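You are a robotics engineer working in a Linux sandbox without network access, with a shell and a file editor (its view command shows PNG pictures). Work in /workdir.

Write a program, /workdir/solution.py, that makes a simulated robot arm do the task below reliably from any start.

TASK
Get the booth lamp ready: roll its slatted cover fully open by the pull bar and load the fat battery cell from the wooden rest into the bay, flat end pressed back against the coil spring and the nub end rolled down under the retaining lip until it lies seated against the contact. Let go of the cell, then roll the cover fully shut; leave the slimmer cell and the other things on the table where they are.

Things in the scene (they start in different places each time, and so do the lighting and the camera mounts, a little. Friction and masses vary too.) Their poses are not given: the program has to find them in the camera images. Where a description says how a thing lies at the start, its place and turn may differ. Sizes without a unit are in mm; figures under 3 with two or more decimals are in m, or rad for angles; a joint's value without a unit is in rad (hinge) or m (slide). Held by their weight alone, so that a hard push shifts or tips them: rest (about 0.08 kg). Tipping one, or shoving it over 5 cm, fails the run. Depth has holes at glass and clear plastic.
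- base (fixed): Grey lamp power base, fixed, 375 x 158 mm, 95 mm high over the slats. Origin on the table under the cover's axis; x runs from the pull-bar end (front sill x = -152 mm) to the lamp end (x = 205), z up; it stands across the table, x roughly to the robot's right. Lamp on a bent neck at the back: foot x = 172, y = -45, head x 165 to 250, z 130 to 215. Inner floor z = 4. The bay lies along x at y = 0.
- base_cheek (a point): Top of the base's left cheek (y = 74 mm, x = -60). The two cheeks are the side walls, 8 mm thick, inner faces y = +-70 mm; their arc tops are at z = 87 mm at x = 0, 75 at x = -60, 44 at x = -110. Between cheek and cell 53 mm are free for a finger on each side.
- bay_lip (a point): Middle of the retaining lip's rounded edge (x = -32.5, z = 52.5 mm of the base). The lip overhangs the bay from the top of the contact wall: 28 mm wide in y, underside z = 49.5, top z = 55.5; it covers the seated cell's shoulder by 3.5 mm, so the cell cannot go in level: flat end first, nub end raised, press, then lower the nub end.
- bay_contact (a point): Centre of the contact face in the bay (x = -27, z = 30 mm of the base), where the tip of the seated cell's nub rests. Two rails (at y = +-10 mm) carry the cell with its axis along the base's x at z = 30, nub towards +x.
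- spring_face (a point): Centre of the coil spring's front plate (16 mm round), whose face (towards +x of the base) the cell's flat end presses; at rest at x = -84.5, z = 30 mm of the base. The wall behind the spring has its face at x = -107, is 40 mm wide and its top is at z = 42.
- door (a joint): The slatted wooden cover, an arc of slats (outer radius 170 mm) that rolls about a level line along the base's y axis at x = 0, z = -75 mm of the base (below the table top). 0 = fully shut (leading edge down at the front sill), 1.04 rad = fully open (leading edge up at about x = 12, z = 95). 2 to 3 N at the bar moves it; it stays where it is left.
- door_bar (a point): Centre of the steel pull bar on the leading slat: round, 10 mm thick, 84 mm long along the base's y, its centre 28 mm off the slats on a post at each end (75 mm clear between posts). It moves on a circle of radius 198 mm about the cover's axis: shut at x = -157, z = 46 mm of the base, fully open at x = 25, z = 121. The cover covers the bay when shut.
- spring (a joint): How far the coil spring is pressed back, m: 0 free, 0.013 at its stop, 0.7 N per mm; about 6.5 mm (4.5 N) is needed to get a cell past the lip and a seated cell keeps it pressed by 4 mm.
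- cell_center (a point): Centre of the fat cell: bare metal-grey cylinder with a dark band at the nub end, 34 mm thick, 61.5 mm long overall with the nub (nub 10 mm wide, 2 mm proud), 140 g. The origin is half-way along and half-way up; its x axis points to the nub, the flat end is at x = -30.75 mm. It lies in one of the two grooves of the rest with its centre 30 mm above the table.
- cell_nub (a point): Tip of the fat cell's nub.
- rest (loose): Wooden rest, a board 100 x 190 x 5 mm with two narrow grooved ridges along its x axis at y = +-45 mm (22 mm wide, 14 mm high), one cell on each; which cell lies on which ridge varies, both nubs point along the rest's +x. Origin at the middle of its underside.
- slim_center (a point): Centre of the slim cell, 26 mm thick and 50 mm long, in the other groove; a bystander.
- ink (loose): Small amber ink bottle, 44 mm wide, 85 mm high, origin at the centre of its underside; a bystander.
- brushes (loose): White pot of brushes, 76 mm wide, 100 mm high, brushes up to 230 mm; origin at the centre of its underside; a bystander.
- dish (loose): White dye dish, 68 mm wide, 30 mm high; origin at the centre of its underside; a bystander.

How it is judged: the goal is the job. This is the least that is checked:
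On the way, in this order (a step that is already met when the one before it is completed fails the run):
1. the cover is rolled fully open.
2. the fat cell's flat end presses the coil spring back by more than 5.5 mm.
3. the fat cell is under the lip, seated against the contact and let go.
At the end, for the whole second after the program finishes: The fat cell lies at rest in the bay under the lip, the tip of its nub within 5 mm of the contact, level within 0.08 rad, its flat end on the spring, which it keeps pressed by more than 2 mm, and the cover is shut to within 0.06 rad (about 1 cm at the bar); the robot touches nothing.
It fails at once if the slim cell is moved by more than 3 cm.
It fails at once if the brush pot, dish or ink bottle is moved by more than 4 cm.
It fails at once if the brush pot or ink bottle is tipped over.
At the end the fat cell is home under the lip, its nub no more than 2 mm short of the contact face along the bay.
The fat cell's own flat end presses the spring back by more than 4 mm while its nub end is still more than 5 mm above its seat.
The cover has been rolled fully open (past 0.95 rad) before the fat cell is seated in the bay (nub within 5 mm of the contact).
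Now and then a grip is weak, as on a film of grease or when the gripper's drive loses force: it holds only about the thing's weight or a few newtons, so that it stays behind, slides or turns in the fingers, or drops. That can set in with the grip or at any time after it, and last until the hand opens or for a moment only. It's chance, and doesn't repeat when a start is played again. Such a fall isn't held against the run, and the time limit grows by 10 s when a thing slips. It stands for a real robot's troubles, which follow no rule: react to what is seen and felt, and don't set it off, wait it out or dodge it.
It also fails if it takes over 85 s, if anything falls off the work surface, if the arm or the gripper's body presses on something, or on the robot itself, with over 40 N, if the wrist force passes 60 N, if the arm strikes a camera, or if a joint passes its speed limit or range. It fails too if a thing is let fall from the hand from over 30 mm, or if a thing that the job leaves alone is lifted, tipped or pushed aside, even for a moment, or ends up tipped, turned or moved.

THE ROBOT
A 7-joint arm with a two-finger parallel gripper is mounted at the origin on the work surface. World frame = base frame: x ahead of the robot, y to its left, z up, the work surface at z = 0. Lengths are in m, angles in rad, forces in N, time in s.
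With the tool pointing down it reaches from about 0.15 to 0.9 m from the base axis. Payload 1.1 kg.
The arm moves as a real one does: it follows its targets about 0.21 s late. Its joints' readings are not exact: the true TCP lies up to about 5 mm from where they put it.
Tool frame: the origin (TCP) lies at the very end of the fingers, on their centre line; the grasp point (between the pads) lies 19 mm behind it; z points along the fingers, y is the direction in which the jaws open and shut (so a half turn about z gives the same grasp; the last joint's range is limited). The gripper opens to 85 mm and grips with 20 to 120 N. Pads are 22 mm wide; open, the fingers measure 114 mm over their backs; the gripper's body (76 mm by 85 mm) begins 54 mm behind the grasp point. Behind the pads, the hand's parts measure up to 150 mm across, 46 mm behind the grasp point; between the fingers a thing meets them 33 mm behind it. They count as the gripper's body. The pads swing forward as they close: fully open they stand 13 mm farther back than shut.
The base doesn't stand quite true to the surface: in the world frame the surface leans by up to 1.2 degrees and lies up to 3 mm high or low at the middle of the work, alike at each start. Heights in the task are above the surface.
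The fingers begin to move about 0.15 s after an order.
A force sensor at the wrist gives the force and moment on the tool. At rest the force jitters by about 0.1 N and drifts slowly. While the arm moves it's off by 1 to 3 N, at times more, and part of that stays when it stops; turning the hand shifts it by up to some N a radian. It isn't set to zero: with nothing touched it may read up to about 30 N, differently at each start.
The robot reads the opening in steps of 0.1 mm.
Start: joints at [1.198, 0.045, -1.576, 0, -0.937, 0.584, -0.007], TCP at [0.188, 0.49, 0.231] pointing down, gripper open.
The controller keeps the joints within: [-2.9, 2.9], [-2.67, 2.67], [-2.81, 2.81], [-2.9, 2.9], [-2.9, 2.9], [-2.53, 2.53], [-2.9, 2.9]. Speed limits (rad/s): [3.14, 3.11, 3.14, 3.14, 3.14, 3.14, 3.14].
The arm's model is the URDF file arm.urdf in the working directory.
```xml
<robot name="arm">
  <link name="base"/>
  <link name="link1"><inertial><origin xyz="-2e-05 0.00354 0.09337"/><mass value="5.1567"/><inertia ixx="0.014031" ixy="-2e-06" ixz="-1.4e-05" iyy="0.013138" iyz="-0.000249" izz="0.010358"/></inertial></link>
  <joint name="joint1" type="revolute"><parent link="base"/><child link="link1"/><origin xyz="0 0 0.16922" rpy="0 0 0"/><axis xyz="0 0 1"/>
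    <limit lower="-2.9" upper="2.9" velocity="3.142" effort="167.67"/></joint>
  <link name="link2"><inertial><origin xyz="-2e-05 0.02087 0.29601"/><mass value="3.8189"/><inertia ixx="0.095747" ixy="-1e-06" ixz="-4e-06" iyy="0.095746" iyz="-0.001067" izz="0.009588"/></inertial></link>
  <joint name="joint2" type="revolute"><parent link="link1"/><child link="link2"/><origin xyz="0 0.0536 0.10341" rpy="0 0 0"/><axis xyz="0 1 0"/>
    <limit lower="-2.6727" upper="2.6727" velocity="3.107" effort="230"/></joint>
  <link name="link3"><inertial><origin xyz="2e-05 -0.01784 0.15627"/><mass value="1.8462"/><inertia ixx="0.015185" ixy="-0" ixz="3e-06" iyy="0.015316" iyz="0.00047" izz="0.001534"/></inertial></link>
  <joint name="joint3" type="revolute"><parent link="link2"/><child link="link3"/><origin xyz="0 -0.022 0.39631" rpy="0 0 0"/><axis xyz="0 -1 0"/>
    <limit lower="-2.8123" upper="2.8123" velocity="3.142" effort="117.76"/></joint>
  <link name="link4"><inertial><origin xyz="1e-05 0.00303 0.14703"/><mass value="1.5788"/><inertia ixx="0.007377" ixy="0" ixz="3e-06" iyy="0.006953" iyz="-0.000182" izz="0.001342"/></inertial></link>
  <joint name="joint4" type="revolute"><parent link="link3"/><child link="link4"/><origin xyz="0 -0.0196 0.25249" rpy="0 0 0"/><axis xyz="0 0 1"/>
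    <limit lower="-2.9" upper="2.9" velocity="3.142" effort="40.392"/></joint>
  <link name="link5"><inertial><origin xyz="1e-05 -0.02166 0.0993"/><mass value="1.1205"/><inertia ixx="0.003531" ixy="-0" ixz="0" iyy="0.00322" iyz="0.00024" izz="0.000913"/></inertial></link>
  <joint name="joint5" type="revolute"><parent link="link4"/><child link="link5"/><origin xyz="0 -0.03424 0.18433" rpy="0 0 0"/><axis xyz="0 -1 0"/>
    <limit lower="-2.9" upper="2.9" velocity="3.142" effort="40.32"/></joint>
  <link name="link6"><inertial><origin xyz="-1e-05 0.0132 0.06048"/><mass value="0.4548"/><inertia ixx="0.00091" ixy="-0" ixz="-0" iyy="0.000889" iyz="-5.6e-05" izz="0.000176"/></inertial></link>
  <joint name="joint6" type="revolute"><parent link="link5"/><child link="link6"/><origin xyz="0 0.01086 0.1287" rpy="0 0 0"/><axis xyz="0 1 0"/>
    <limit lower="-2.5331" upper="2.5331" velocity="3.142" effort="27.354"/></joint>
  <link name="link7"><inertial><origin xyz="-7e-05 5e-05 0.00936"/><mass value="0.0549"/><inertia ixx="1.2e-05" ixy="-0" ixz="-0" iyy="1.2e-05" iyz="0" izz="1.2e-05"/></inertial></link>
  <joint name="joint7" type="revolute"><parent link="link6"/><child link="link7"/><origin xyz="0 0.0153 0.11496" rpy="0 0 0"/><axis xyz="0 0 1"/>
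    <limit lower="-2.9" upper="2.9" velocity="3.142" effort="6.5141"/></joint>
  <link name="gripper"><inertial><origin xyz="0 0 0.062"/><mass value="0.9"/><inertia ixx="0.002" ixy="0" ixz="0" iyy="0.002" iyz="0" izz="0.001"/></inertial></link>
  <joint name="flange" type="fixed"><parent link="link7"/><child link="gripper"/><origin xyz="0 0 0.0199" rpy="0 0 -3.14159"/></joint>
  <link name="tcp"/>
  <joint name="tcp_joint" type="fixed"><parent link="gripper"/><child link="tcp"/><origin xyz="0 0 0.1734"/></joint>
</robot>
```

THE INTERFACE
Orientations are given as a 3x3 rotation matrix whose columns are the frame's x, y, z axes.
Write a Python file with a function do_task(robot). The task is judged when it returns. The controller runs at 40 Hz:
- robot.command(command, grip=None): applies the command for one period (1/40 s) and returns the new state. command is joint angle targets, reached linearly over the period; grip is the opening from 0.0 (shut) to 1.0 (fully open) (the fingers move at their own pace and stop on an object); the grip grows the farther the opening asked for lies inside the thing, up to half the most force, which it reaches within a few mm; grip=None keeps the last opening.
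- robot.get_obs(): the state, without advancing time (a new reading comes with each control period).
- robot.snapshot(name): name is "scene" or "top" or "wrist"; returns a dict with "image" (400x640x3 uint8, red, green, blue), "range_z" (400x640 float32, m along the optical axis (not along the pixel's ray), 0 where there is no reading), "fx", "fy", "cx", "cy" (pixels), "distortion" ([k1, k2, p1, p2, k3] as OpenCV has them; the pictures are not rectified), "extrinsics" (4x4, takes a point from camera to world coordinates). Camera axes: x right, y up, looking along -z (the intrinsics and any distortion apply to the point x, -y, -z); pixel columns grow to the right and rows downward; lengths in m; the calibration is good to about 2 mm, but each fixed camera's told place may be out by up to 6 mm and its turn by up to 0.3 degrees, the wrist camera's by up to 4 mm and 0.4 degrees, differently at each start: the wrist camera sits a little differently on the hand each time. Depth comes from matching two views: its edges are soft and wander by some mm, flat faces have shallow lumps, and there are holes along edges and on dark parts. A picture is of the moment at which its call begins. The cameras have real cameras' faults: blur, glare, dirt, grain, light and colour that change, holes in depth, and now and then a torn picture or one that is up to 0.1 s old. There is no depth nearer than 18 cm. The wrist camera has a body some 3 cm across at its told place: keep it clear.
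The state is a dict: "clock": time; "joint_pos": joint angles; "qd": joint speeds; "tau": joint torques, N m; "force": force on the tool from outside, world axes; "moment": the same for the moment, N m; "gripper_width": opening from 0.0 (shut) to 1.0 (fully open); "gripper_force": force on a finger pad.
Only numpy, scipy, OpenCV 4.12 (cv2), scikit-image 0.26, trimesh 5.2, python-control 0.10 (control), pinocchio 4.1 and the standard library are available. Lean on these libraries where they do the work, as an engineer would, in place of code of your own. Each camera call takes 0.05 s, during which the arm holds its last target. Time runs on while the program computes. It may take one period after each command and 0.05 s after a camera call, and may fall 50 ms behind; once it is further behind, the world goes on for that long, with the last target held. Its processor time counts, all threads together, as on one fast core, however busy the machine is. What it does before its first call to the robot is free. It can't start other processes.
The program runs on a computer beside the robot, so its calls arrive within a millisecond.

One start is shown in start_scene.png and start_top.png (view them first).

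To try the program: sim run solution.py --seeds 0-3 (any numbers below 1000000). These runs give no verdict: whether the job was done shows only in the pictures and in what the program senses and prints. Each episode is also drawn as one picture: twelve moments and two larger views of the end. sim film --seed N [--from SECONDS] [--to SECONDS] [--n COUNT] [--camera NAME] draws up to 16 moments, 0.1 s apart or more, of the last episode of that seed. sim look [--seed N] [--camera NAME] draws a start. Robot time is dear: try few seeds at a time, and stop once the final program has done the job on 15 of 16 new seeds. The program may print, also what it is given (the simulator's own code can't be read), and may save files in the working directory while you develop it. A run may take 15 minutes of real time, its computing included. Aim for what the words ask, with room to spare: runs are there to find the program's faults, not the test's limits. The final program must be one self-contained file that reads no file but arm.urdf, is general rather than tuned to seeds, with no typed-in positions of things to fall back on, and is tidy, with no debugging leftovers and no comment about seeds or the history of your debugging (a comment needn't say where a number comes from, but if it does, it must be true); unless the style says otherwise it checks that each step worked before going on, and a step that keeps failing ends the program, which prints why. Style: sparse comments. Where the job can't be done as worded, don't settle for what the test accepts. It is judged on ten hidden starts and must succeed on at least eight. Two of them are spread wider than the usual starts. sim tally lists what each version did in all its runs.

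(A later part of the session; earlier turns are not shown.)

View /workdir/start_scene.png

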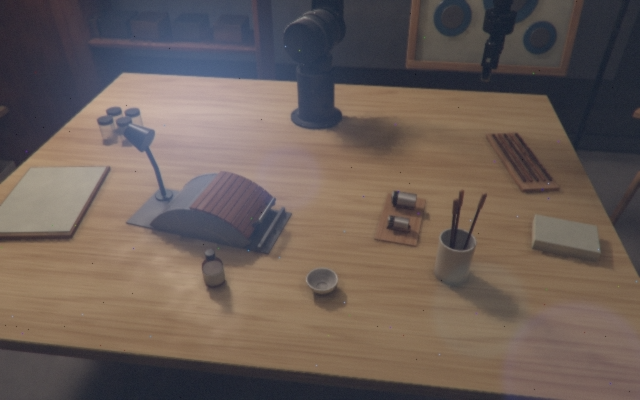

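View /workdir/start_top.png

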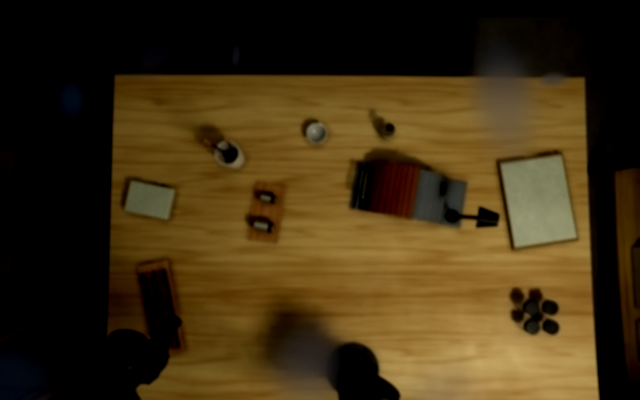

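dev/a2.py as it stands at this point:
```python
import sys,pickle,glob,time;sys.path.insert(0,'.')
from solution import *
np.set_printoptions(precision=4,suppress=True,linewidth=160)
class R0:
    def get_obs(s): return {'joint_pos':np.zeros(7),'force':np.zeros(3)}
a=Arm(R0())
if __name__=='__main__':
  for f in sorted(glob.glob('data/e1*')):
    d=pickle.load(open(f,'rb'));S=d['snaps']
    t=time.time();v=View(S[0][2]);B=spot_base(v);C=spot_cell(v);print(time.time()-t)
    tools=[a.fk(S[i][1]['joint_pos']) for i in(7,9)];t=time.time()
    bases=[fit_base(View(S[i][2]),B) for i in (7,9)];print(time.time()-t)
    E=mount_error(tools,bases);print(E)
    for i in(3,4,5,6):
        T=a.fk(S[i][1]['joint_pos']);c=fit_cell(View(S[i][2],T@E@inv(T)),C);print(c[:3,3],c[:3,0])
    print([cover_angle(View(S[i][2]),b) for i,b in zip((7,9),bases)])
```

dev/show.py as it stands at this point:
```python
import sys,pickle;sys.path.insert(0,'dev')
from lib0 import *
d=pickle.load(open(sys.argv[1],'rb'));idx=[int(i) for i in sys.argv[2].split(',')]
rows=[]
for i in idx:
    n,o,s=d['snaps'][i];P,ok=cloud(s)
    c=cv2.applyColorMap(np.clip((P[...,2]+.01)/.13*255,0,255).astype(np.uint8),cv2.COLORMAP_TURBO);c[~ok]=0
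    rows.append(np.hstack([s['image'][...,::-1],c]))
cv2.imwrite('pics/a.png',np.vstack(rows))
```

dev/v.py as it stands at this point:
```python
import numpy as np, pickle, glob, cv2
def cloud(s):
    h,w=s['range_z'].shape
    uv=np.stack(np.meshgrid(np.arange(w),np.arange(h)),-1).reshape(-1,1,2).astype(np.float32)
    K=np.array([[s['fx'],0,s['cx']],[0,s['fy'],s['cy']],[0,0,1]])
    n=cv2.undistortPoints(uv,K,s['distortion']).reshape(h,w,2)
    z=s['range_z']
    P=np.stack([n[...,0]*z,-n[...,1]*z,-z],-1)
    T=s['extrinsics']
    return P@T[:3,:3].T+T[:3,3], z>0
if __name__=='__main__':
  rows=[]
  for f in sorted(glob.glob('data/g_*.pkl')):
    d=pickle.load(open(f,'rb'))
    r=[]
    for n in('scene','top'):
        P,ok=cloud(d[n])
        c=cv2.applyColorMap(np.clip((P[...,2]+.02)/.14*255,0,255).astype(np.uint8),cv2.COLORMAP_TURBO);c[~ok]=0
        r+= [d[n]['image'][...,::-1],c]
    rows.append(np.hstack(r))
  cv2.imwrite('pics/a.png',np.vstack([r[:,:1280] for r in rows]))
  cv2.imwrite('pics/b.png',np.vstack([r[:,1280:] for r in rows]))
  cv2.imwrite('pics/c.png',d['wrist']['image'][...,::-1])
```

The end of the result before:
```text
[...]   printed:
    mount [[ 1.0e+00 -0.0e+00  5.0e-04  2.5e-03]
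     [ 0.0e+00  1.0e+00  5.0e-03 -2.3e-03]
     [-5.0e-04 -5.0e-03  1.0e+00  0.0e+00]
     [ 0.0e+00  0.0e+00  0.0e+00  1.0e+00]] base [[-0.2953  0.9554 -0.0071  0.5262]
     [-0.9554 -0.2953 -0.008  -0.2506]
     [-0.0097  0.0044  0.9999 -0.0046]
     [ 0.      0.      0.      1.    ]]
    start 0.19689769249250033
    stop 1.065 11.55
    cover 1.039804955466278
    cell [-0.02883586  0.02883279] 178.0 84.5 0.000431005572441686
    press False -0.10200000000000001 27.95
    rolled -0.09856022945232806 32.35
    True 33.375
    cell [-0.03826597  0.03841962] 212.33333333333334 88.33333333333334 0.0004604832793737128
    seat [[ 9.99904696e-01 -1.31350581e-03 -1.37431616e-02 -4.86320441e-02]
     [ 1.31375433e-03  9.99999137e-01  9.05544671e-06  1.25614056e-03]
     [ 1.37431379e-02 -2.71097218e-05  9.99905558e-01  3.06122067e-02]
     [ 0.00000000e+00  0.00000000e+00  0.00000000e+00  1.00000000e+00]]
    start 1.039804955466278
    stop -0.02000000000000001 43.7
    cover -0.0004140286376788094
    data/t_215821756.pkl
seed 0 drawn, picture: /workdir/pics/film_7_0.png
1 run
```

```bash
cd /workdir; cat > dev/tr.py <<'E'
import sys,pickle,glob;sys.path.insert(0,'.');sys.path.insert(0,'dev')
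from a2 import *
import matplotlib;matplotlib.use('Agg');import matplotlib.pyplot as plt
d=pickle.load(open(sys.argv[1],'rb'));L=d['log'];S=d['snaps']
print([(i,n,round(o['clock'],1)) for i,(n,o,s) in enumerate(S)])
B=fit_base(View(S[1][2]),spot_base(View(S[0][2])))
t=np.array([o['clock'] for q,g,o in L]);t0,t1=map(float,sys.argv[2:4]);k=np.flatnonzero((t>=t0)&(t<=t1));t=t[k];L=[L[i] for i in k]
F=np.array([o['force']-L[0][2]['force'] for q,g,o in L])@B[:3,:3];M=np.array([o['moment']-L[0][2]['moment'] for q,g,o in L])@B[:3,:3]
P=np.array([(inv(B)@a.fk(o['joint_pos']))[:3,3] for q,g,o in L])*1e3;Q=np.array([(inv(B)@a.fk(q))[:3,3] for q,g,o in L])*1e3
f,x=plt.subplots(5,figsize=(15,13),sharex=True)
x[0].plot(t,F);x[1].plot(t,M);x[2].plot(t,P[:,0],t,Q[:,0]);x[3].plot(t,P[:,2],t,Q[:,2]);x[4].plot(t,[o['gripper_width']*85 for q,g,o in L],t,[o['gripper_force'] for q,g,o in L])
for y in x:y.grid()
plt.tight_layout();plt.savefig('pics/b.png',dpi=90)
E
python dev/tr.py data/t_215821756.pkl 24.5 36; python dev/show.py data/t_215821756.pkl 4,7,9,10,11,12,13
```

View /workdir/pics/b.png

View /workdir/pics/a.png

View /workdir/pics/film_7_0.png

```text
[(0, 'top', 0.0), (1, 'wrist', 3.3), (2, 'wrist', 5.4), (3, 'wrist', 5.5), (4, 'wrist', 14.4), (5, 'wrist', 17.1), (6, 'wrist', 19.8), (7, 'wrist', 20.8), (8, 'wrist', 23.7), (9, 'wrist', 24.9), (10, 'wrist', 27.9), (11, 'wrist', 32.4), (12, 'wrist', 35.0), (13, 'wrist', 37.1), (14, 'wrist', 46.0)]
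```

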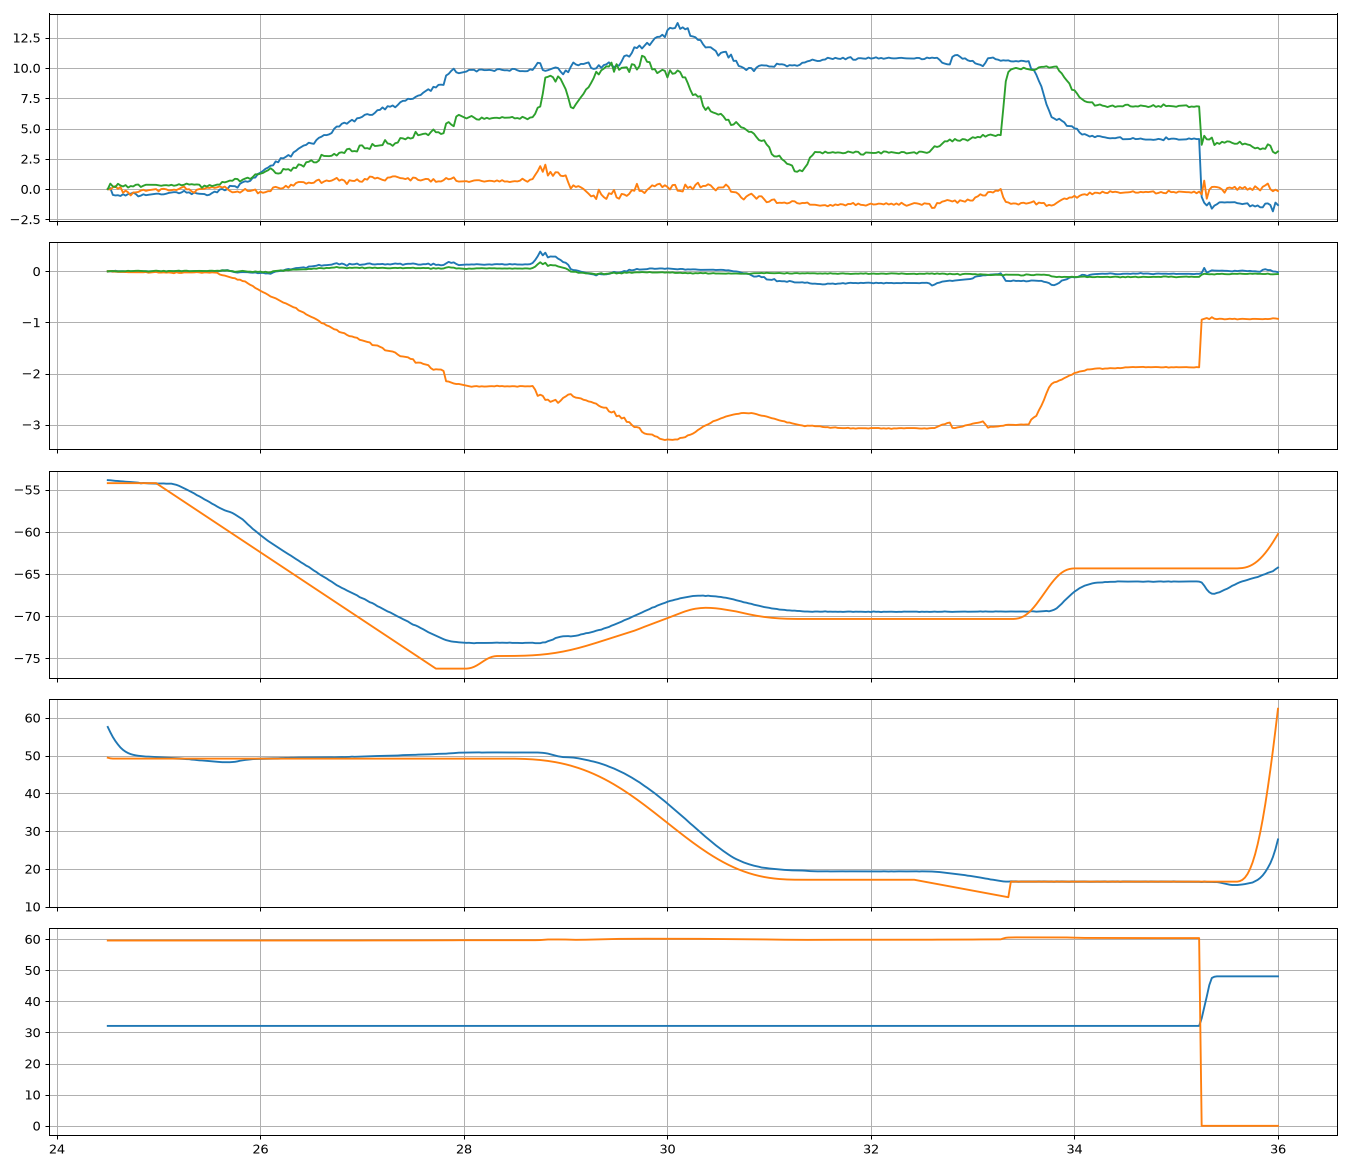

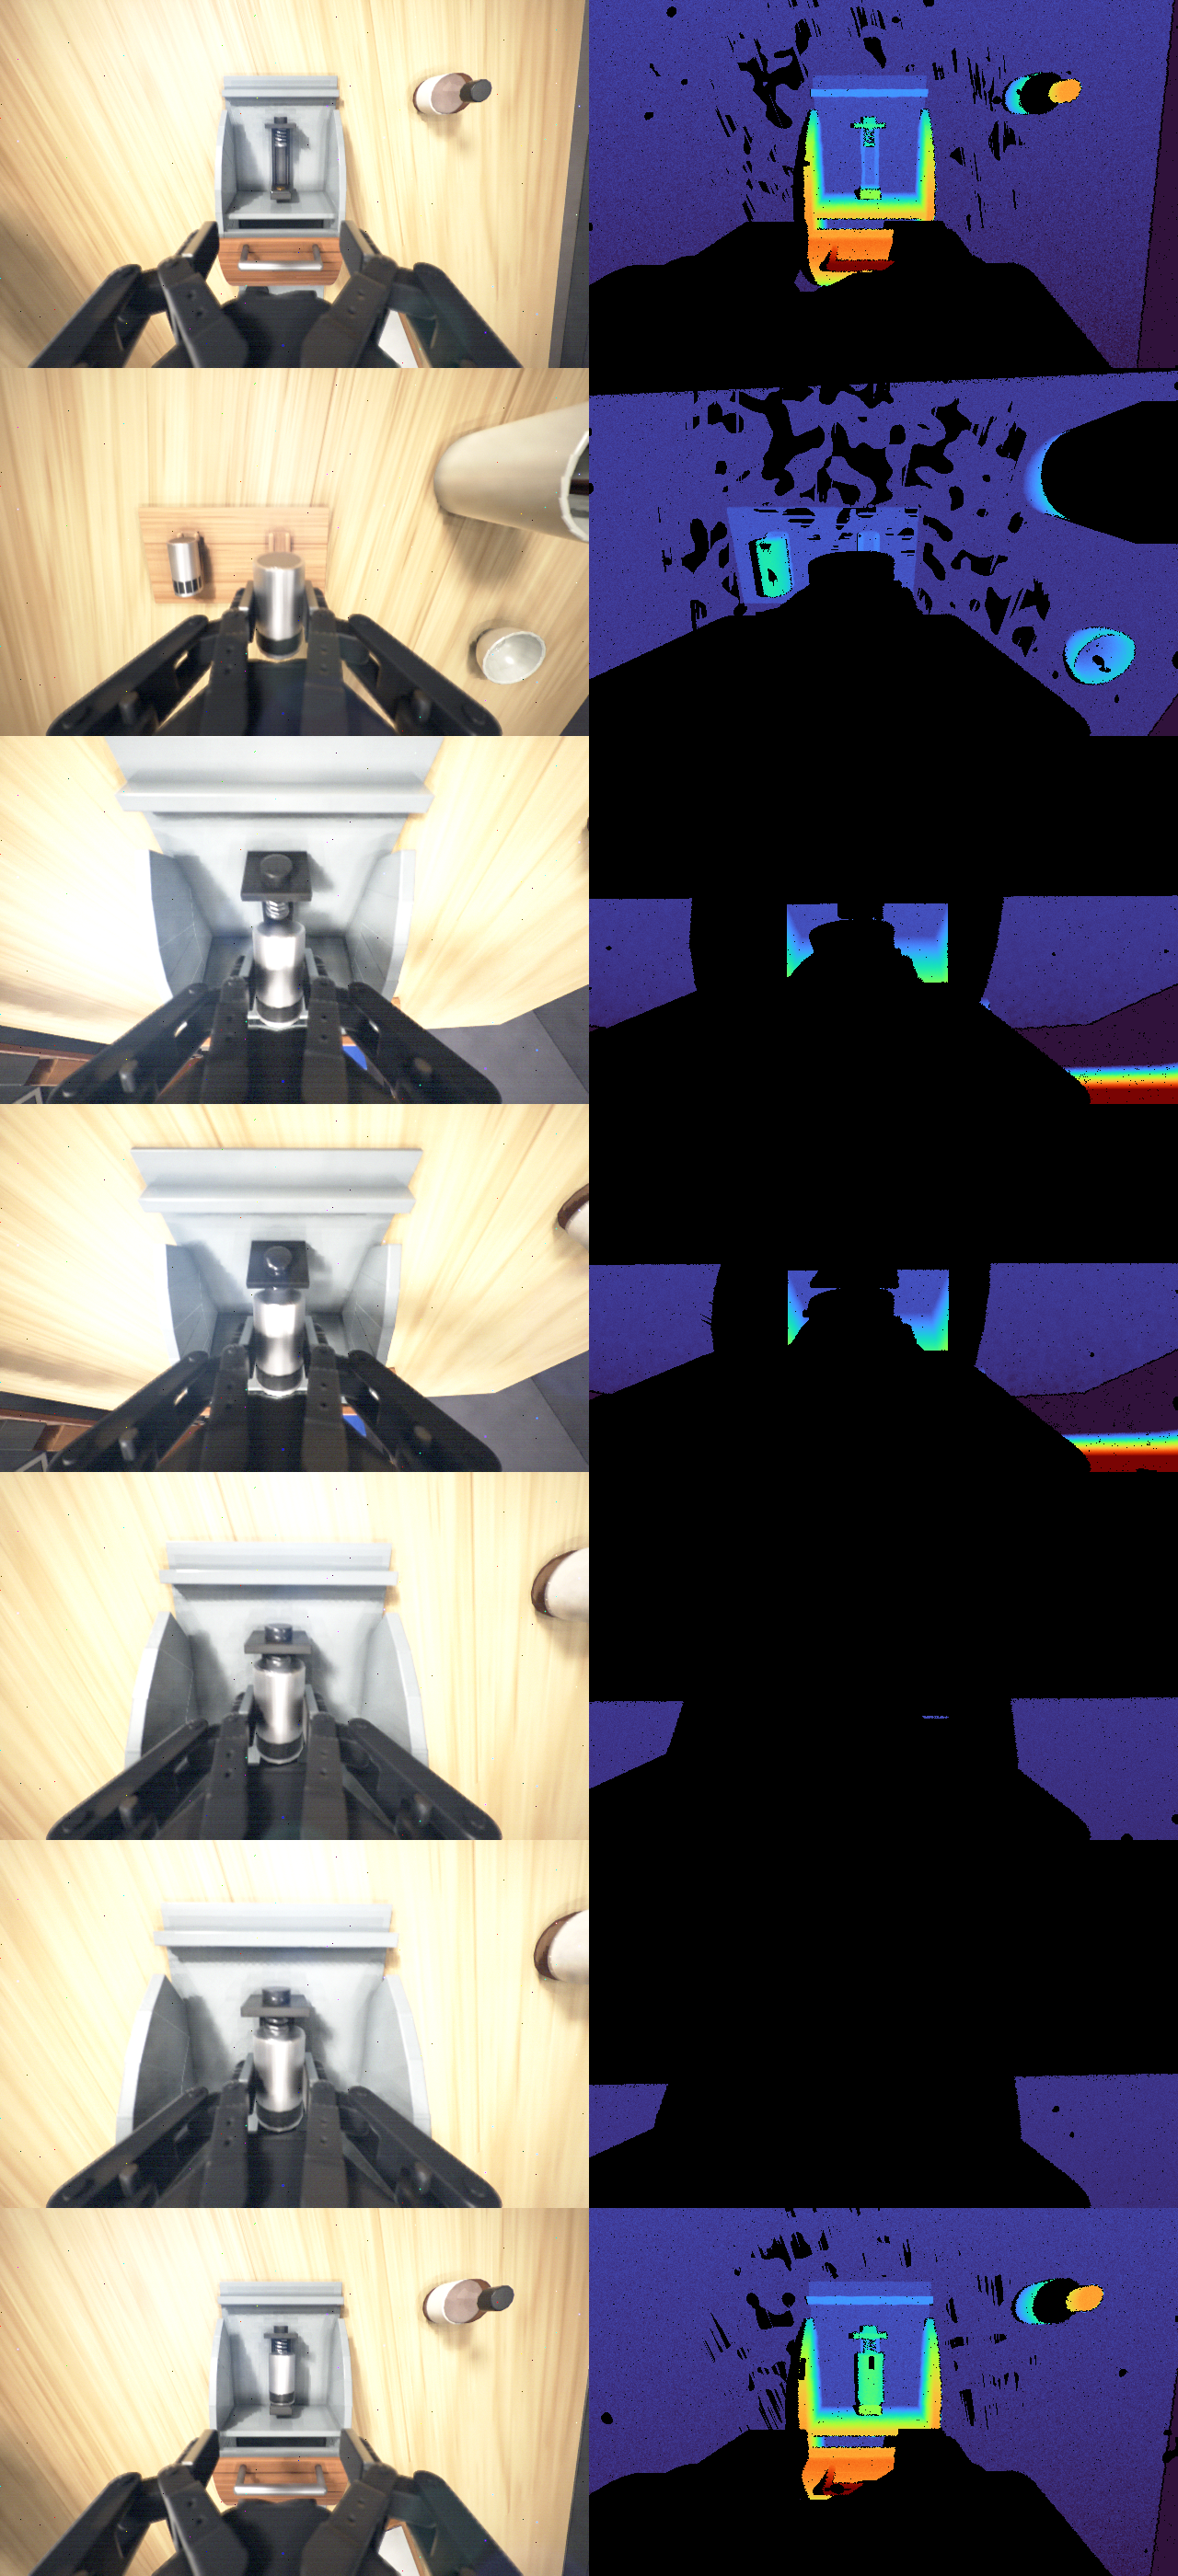

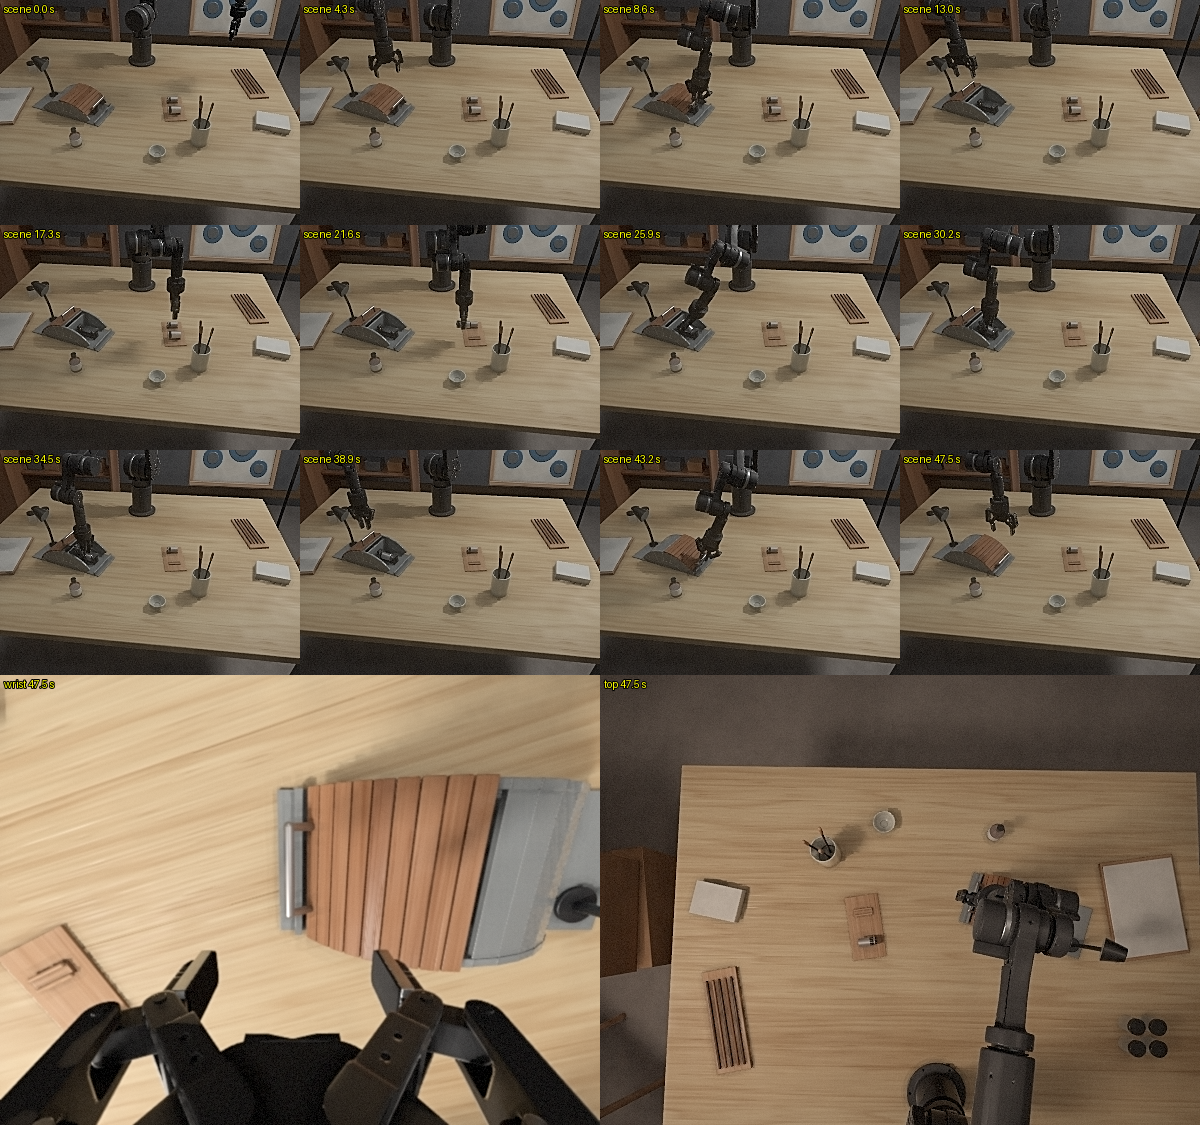

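```bash
cd /workdir; sim run dev/t.py --seeds 1-6 | grep -v '^     \['
```

```text
seed 1: ran (45.9 s, 0.38 s of it while the program computed)
  peaks (forces smoothed over 0.04 s; joint_speed as a share of its limit): {'wrist_N': 17.66, 'joint_speed': 0.58}
  printed:
    numpy/_core/fromnumeric.py:3860: RuntimeWarning: Mean of empty slice.
      return _methods._mean(a, axis=axis, dtype=dtype,
    numpy/_core/_methods.py:144: RuntimeWarning: invalid value encountered in scalar divide
      ret = ret.dtype.type(ret / rcount)
    mount [[ 1.0e+00 -0.0e+00  9.0e-04  1.5e-03]
    start 0.05449757280919798
    stop 1.065 10.9417
    cover 1.0378535616893667
    cell [-0.02853998  0.02848667] 81.66666666666667 35.0 0.0004155940892254066
    press False -0.102 26.2417
    rolled -0.09771548360907499 30.6417
    True 31.5667
    cell [-0.03784981  0.03795863] 73.33333333333334 nan 0.00041087530706714753
    seat [[ 9.99909753e-01 -4.23379342e-03 -1.27499532e-02 -4.91113476e-02]
    start 1.0378535616893667
    stop -0.023750000000000014 42.0417
    cover -0.003272010829663552
    data/t_215928863.pkl
seed 2: ran (46.75 s, 0.33 s of it while the program computed)
  peaks (forces smoothed over 0.04 s; joint_speed as a share of its limit): {'wrist_N': 15.27, 'joint_speed': 0.58}
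  printed:
    mount [[ 1.0e+00 -0.0e+00 -9.0e-04  2.8e-03]
    start 0.13760399400820034
    stop 1.06125 11.1167
    cover 1.0368092618464504
    cell [-0.02859277  0.02855423] 127.66666666666667 70.33333333333333 0.00042040473350842683
    press False -0.10199999999999998 27.0917
    rolled -0.09874283930473798 31.4917
    True 32.6667
    cell [-0.03813118  0.03813221] 126.0 93.0 0.0004290705344662353
    seat [[ 9.99928654e-01  3.41798752e-03 -1.14457451e-02 -4.89990376e-02]
    start 1.0368092618464504
    stop -0.022500000000000013 43.0417
    cover -0.0015908117724100501
    data/t_215931457.pkl
seed 3: ran (46.58 s, 0.25 s of it while the program computed)
  peaks (forces smoothed over 0.04 s; joint_speed as a share of its limit): {'wrist_N': 15.32, 'joint_speed': 0.58}
  printed:
    mount [[ 1.0e+00 -0.0e+00  1.1e-03 -2.0e-04]
    start 0.15398892134864284
    stop 1.0625 11.025
    cover 1.0388303091582176
    cell [-0.02868419  0.02866994] 94.0 33.666666666666664 0.0004344220213049043
    press False -0.102 26.85
    rolled -0.09864308647743637 31.25
    True 32.375
    cell [-0.03810678  0.03827173] 100.16666666666667 24.666666666666668 0.0004514823907554831
    seat [[ 9.99914325e-01 -1.48025218e-03 -1.30058540e-02 -4.91266930e-02]
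    start 1.0388303091582176
    stop -0.02625000000000001 42.875
    cover -0.002452444878725646
    data/t_215931756.pkl
seed 4: ran (47.09 s, 0.14 s of it while the program computed)
  peaks (forces smoothed over 0.04 s; joint_speed as a share of its limit): {'wrist_N': 14.75, 'joint_speed': 0.58}
  printed:
    numpy/_core/fromnumeric.py:3860: RuntimeWarning: Mean of empty slice.
      return _methods._mean(a, axis=axis, dtype=dtype,
    numpy/_core/_methods.py:144: RuntimeWarning: invalid value encountered in scalar divide
      ret = ret.dtype.type(ret / rcount)
    mount [[ 1.0e+00 -0.0e+00  1.4e-03 -6.0e-04]
    start 0.1899055017008161
    stop 1.06125 11.1667
    cover 1.0367637431714276
    cell [-0.0285503  0.0285879] 164.66666666666666 60.333333333333336 0.00044040894793876545
    press False -0.10200000000000001 27.4167
    rolled -0.09844240101249167 31.8167
    True 33.1417
    cell [-0.03799113  0.03796004] 168.66666666666666 nan 0.0004420824407746979
    seat [[ 9.99955970e-01  8.14213900e-04 -9.34857763e-03 -4.94770660e-02]
    start 1.0367637431714276
    stop -0.01750000000000001 43.4167
    cover -0.003027120895598756
    data/t_215932733.pkl
seed 5: ran (45.7 s, 0.17 s of it while the program computed)
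  peaks (forces smoothed over 0.04 s; joint_speed as a share of its limit): {'wrist_N': 15.3, 'joint_speed': 0.58}
  printed:
    numpy/_core/fromnumeric.py:3860: RuntimeWarning: Mean of empty slice.
      return _methods._mean(a, axis=axis, dtype=dtype,
    numpy/_core/_methods.py:144: RuntimeWarning: invalid value encountered in scalar divide
      ret = ret.dtype.type(ret / rcount)
    mount [[ 1.     -0.     -0.001  -0.0028]
    start 0.17852119520900278
    stop 1.06125 10.65
    cover 1.037047912229754
    cell [-0.02859428  0.02860985] 72.0 16.333333333333332 0.0004211993166937447
    press False -0.102 26.2
    rolled -0.09844494987802528 30.6
    True 31.7
    cell [-0.03798933  0.03809253] 70.83333333333333 nan 0.0004523755684937604
    seat [[ 9.99968302e-01 -4.09732392e-03 -6.82686001e-03 -4.93361608e-02]
    start 1.037047912229754
    stop -0.01875000000000001 42.0
    cover -0.0024698303488427387
    data/t_216001173.pkl
seed 6: ran (46.72 s, 0.29 s of it while the program computed)
  peaks (forces smoothed over 0.04 s; joint_speed as a share of its limit): {'wrist_N': 15.96, 'joint_speed': 0.58}
  printed:
    mount [[ 1.0e+00 -0.0e+00  1.4e-03  3.0e-04]
    start 0.17286604886847634
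    stop 1.065 11.2083
    cover 1.0388074852794562
    cell [-0.0289473   0.02895989] 192.83333333333331 93.0 0.00042542319734802103
    press False -0.102 27.2667
    rolled -0.0983780448272021 31.6667
    True 32.5917
    cell [-0.0380965   0.03823891] 174.33333333333334 84.33333333333333 0.0004190155225819066
    seat [[ 9.99978204e-01 -5.02646225e-03 -4.28089498e-03 -4.88981953e-02]
    start 1.0388074852794562
    stop -0.02500000000000001 43.0167
    cover -0.0021222458623969542
    data/t_216005514.pkl
seed 1 drawn, picture: /workdir/pics/film_13_1.png
seed 2 drawn, picture: /workdir/pics/film_13_2.png
seed 3 drawn, picture: /workdir/pics/film_13_3.png
seed 4 drawn, picture: /workdir/pics/film_13_4.png
seed 5 drawn, picture: /workdir/pics/film_13_5.png
seed 6 drawn, picture: /workdir/pics/film_13_6.png
6 run
```

```bash
cd /workdir; cat > dev/a3.py <<'E'
import sys,pickle,glob;sys.path.insert(0,'.');sys.path.insert(0,'dev')
from a2 import *
import matplotlib;matplotlib.use('Agg');import matplotlib.pyplot as plt
f,x=plt.subplots(3,2,figsize=(18,13));ims=[]
for fn in sorted(glob.glob('data/t_*')):
    d=pickle.load(open(fn,'rb'));L=d['log'];S=d['snaps']
    v=View(S[0][2]);C=spot_cell(v);B=fit_base(View(S[1][2]),spot_base(v))
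    p=v.points;tall=p[(p[:,2]>.09)&(p[:,2]<.26)&(p[:,0]>.4)&(p[:,0]<.9)&(p[:,1]>.1)&(p[:,1]<.6)]
    print(fn,B[:2,3],np.arctan2(B[1,0],B[0,0]).round(2),C[:2,3],np.arctan2(C[1,0],C[0,0]).round(2),'tall dist',norm(tall[:,:2]-C[:2,3],axis=1).min().round(3),apply(inv(B),C[:3,3]))
    t=np.array([o['clock'] for q,g,o in L]);F=np.array([o['force'] for q,g,o in L])@B[:3,:3]
    P=np.array([(inv(B)@a.fk(o['joint_pos']))[:3,3] for q,g,o in L])*1e3
    i0,i1,i2,i3=[np.searchsorted(t,S[i][1]['clock']) for i in(9,10,12,6)]
    x[0,0].plot(P[i0,0]-P[i0:i1,0],F[i0:i1,0]-F[i0,0]);x[0,1].plot(t[i0:i2+30]-t[i0],F[i0:i2+30,0]-F[i0,0]);x[1,1].plot(t[i0:i2+30]-t[i0],F[i0:i2+30,2]-F[i0,2])
    x[1,0].plot(t[i3-30:i0]-t[i3],F[i3-30:i0,2]-F[i3-30,2]);x[2,0].plot(t[i3-30:i3+20]-t[i3],F[i3-30:i3+20,1]-F[i3-30,1])
    j=np.searchsorted(t,8);x[2,1].plot(t[j-20:j+160],norm(F[j-20:j+160]-F[j-20],axis=1))
    print('  grip',L[i0][2]['gripper_width']*85,L[i0][2]['gripper_force'],'z seat',P[i2])
    r=[]
    for i in(7,8,9):
        s=S[i][2];r+=[s['image'][170:330,240:370,::-1],np.dstack([(s['range_z'][170:330,240:370]>0)*np.uint8(255)]*3)]
    ims.append(np.hstack(r))
for y in x.ravel():y.grid()
plt.tight_layout();plt.savefig('pics/b.png',dpi=90)
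cv2.imwrite('pics/a.png',cv2.resize(np.vstack(ims),None,fx=1.7,fy=1.7))
E
python dev/a3.py; sim tally
```

View /workdir/pics/b.png

View /workdir/pics/a.png

```text
data/t_215821756.pkl [ 0.5269 -0.2535] -1.87 [0.5275 0.222 ] -1.42 tall dist 0.166 [-0.4548 -0.1399  0.0319]
  grip 32.104918032786884 59.539629220962524 z seat [-65.9005   0.1353  16.6075]
data/t_215928863.pkl [ 0.4512 -0.0405] -1.31 [0.3311 0.308 ] -1.62 tall dist 0.347 [-0.3677 -0.0269  0.0264]
  grip 32.104918032786884 59.49126183986664 z seat [-63.9072   2.001   15.5858]
data/t_215931457.pkl [ 0.5709 -0.0793] -1.83 [0.5805 0.3654] -1.89 tall dist 0.116 [-0.4327 -0.1046  0.0332]
  grip 32.104918032786884 59.50130224227905 z seat [-66.952   -1.9992  15.0418]
data/t_215931756.pkl [ 0.5536 -0.0649] -1.53 [0.5389 0.3608] -1.82 tall dist 0.123 [-0.4262  0.0019  0.0346]
  grip 32.104918032786884 59.52696740627289 z seat [-63.553    1.3488  16.2497]
data/t_215932733.pkl [ 0.5695 -0.198 ] -1.83 [0.4395 0.2071] -1.83 tall dist 0.291 [-0.3586 -0.2292  0.0268]
  grip 32.23231850117095 59.493722319602966 z seat [-63.617    0.2333  15.7325]
data/t_216001173.pkl [ 0.447  -0.0844] -1.71 [0.3768 0.2559] -1.87 tall dist 0.3 [-0.327  -0.118   0.0278]
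  grip 32.23231850117095 59.54383134841919 z seat [-60.4581  -0.6546  15.8035]
data/t_216005514.pkl [ 0.5045 -0.1731] -1.66 [0.5184 0.2654] -1.68 tall dist 0.165 [-0.4383 -0.0239  0.0312]
  grip 31.977517564402806 59.49675500392914 z seat [-63.4094  -2.3182  15.5375]
version 1, dev/grab.py: 4 runs, on seeds 0-3; peak wrist force 0 N, highest fall 0 mm, largest shift of a thing to be left alone 0 mm
version 2, dev/e1.py: 2 runs, on seeds 0-1; peak wrist force 1 N, highest fall 0 mm, largest shift of a thing to be left alone 0 mm
version 3, dev/t.py: 7 runs, on seeds 0-6; peak wrist force 18 N, highest fall 0 mm, largest shift of a thing to be left alone 0 mm
The program as it stands hasn't run.
```

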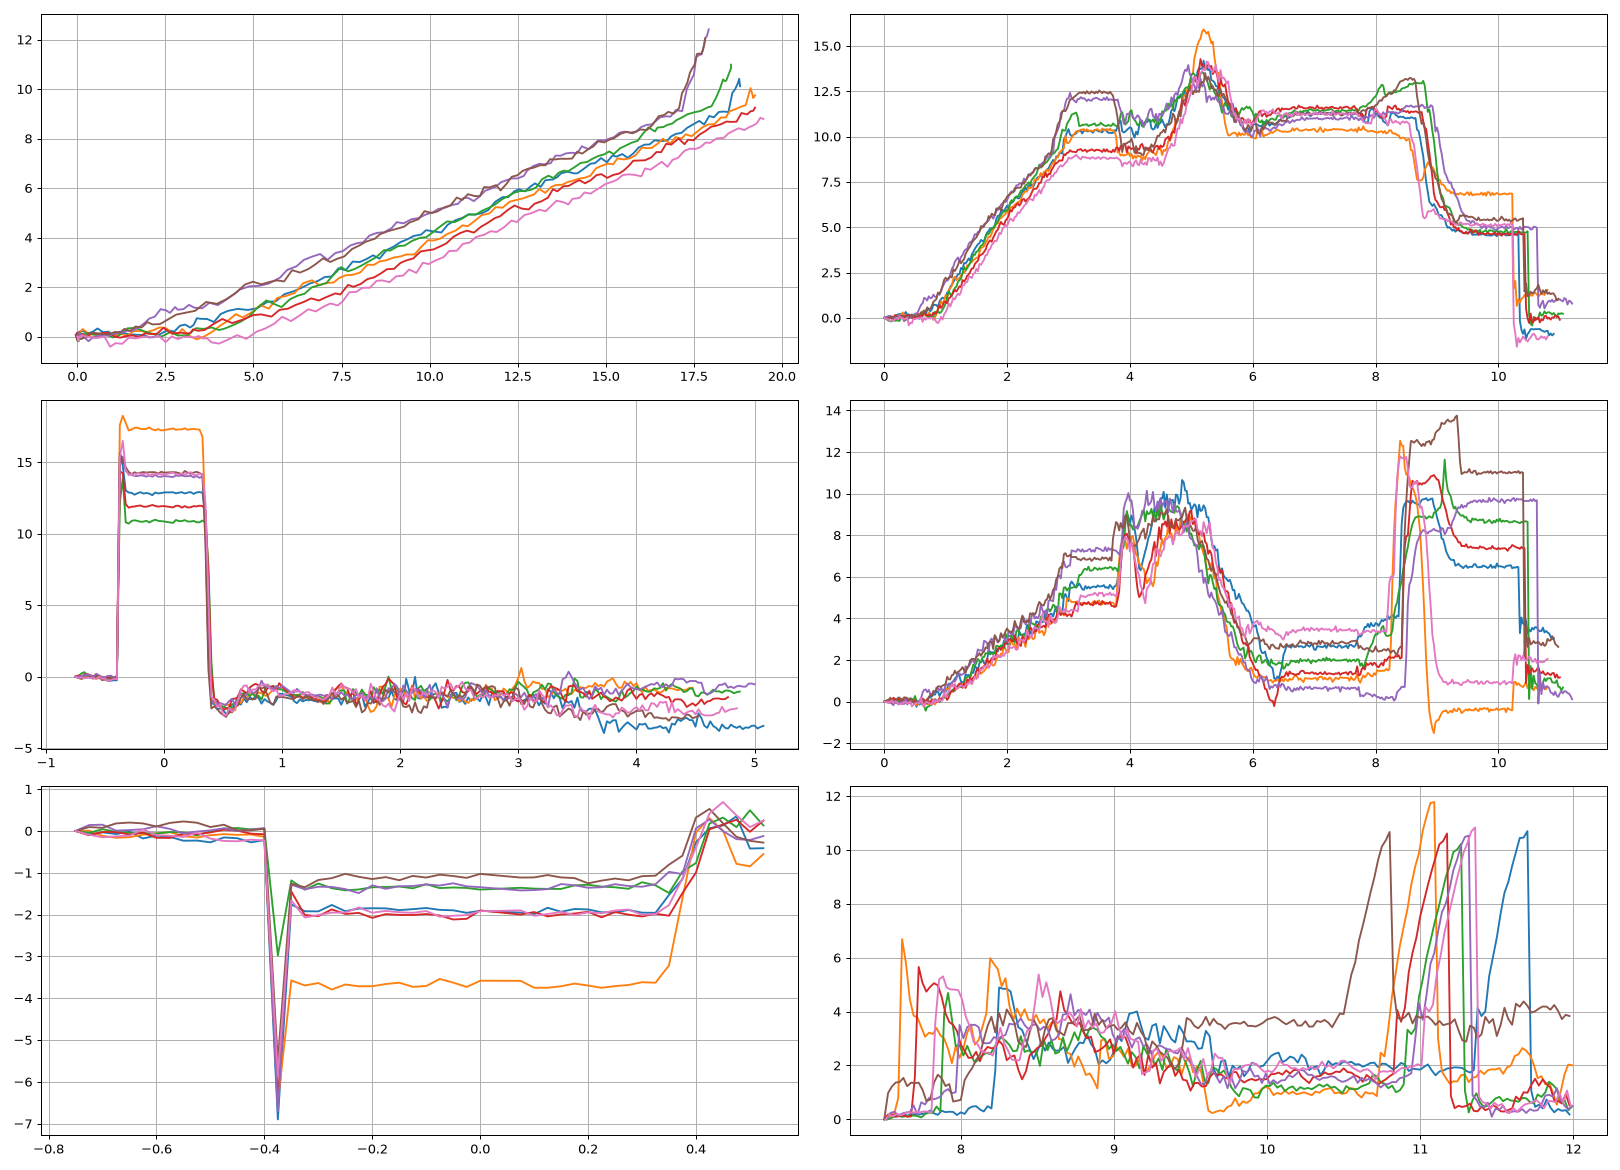

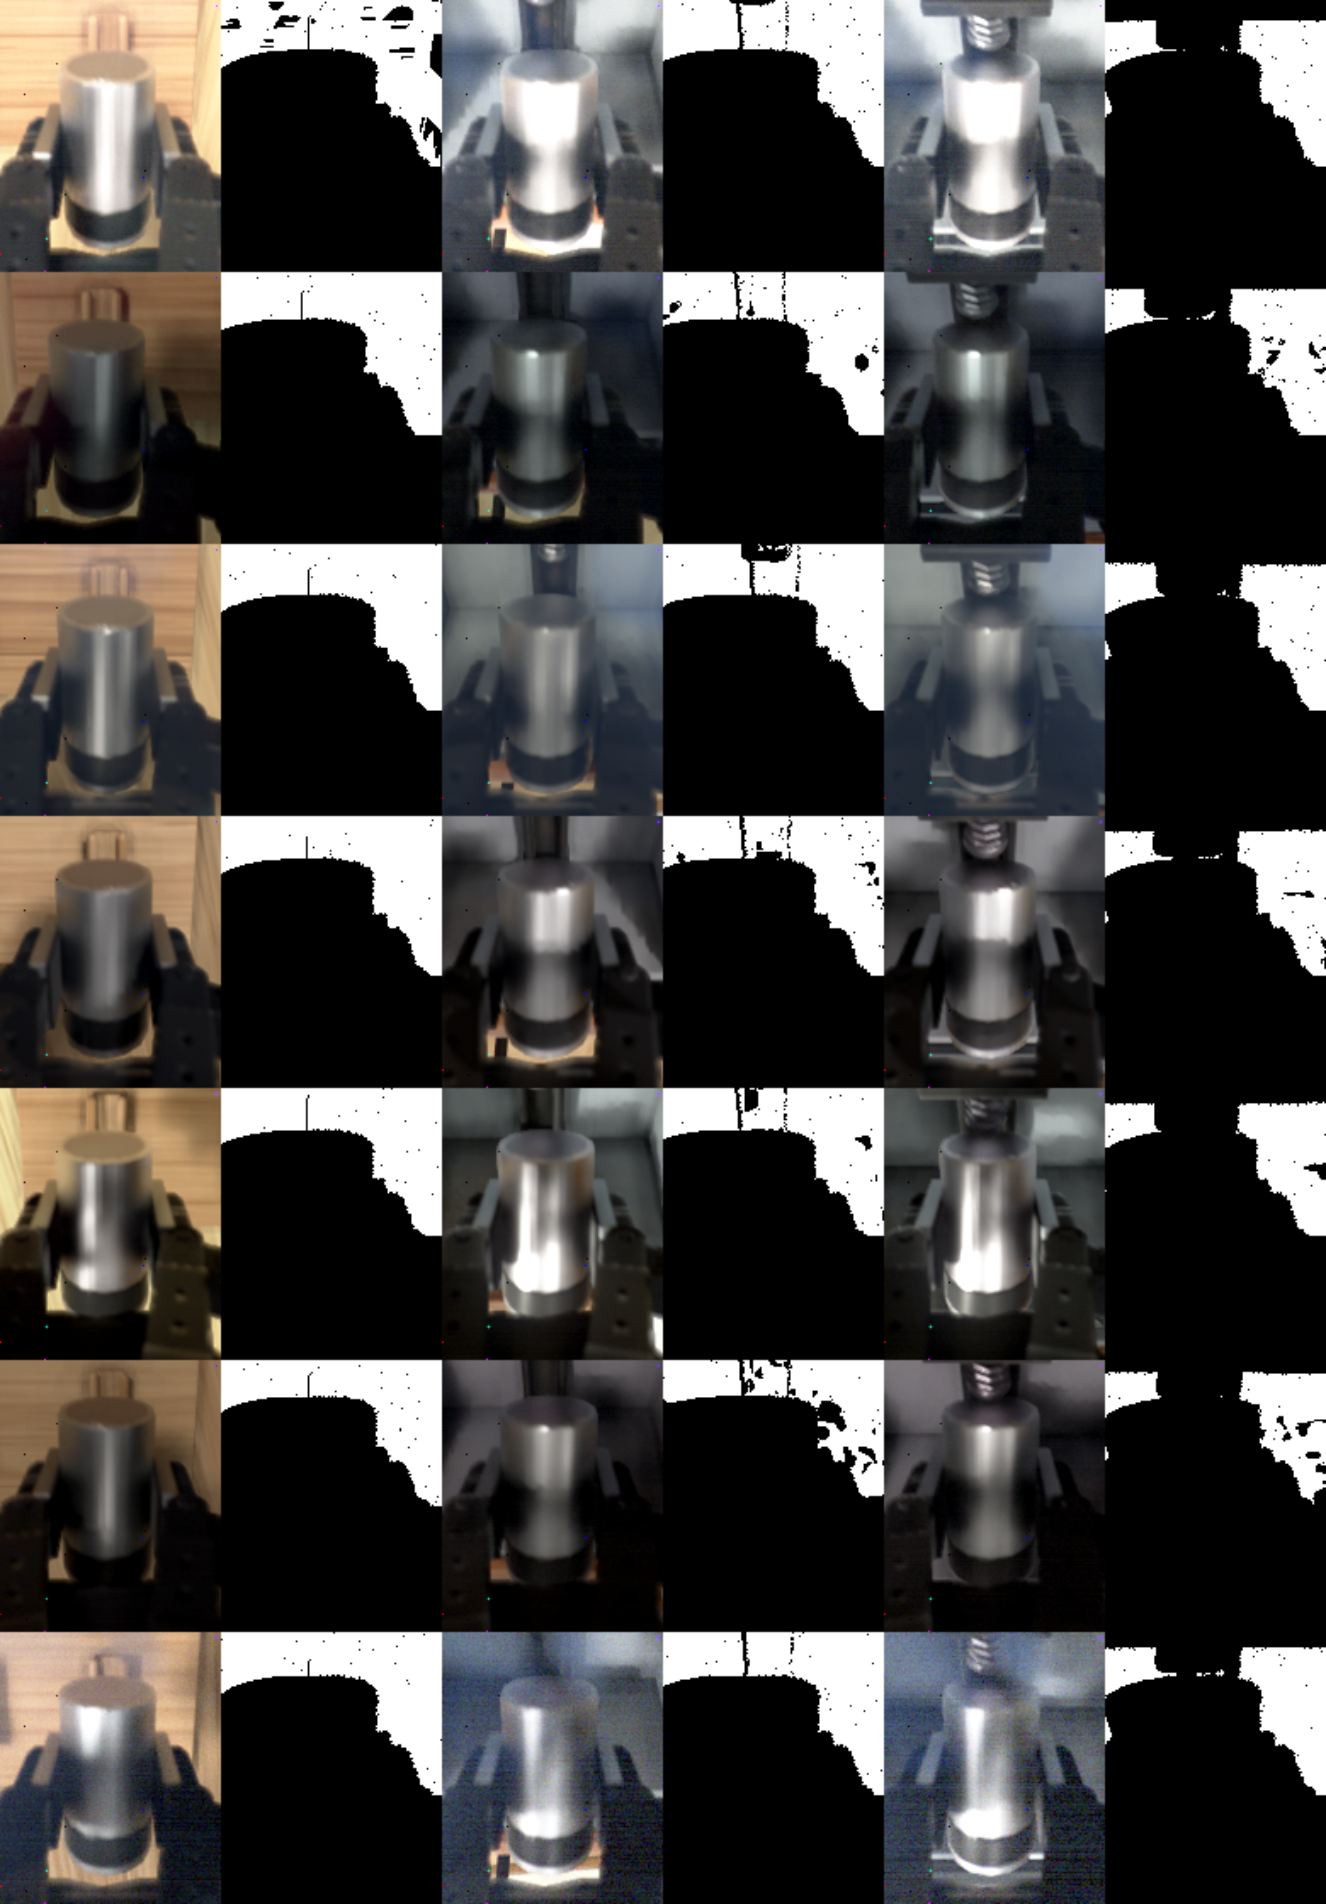

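```bash
cd /workdir; cat > dev/a4.py <<'E'
import sys,pickle,glob,io,contextlib,warnings;sys.path.insert(0,'.');sys.path.insert(0,'dev')
warnings.simplefilter('ignore')
from a2 import *
for fn in sorted(glob.glob('data/t_*')):
  d=pickle.load(open(fn,'rb'));S=d['snaps']
  B=spot_base(View(S[0][2]));T=[a.fk(o['joint_pos']) for n,o,s in S]
  bases=[fit_base(View(S[i][2]),B) for i in(1,2)];E=mount_error(T[1:3],bases);B=T[1]@E@inv(T[1])@bases[0]
  V=lambda i:View(S[i][2],T[i]@E@inv(T[i]))
  with contextlib.redirect_stdout(io.StringIO()):
    c=inv(B)@fit_cell(V(13),B@shift(-.058,0,.03))
  p=apply(inv(B),V(13).points);k=(abs(np.hypot(p[:,1]-c[1,3],p[:,2]-c[2,3])-.017)<.002)&(p[:,2]>.036)&(p[:,0]>-.1)&(p[:,0]<-.036)
  out=[]
  for i in(7,8):
    s=S[i][2];cam=T[i]@E@inv(T[i])@s['extrinsics'];x,y,z=apply(inv(cam)@T[i],[CELL_HALF,0,CELL_R-CELL_DEPTH])
    u,v=s['cx']+s['fx']*x/-z,s['cy']+s['fy']*y/z
    w=s['range_z'][int(v)-25:int(v)+60,int(u)-20:int(u)+8]>0;last=(w*np.arange(85)[:,None]).max(0)+int(v)-25
    out.append(np.sort(last)[14:].mean()-v)
  print('seat y,z',c[1:3,3]*1e3,'flat',np.percentile(p[k,0],1)*1e3,'row',np.array(out))
E
python dev/a4.py
```

```text
seat y,z [ 1.2568 30.6116] flat -88.19448782243053 row [1.3944 1.5789]
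seat y,z [ 0.5424 29.8588] flat -88.2705312883923 row [1.8031 1.8046]
seat y,z [ 0.7026 29.9683] flat -88.25751826707423 row [ 1.8263 -5.3953]
seat y,z [ 1.8943 30.6265] flat -88.50067414384357 row [1.497  1.4445]
seat y,z [ 0.7459 29.9427] flat -88.41611106003461 row [1.9983 2.0437]
seat y,z [ 0.8396 29.9592] flat -88.54228595106306 row [2.3702 1.5599]
seat y,z [ 0.5014 29.9693] flat -88.14227289728164 row [0.6162 1.6626]
```

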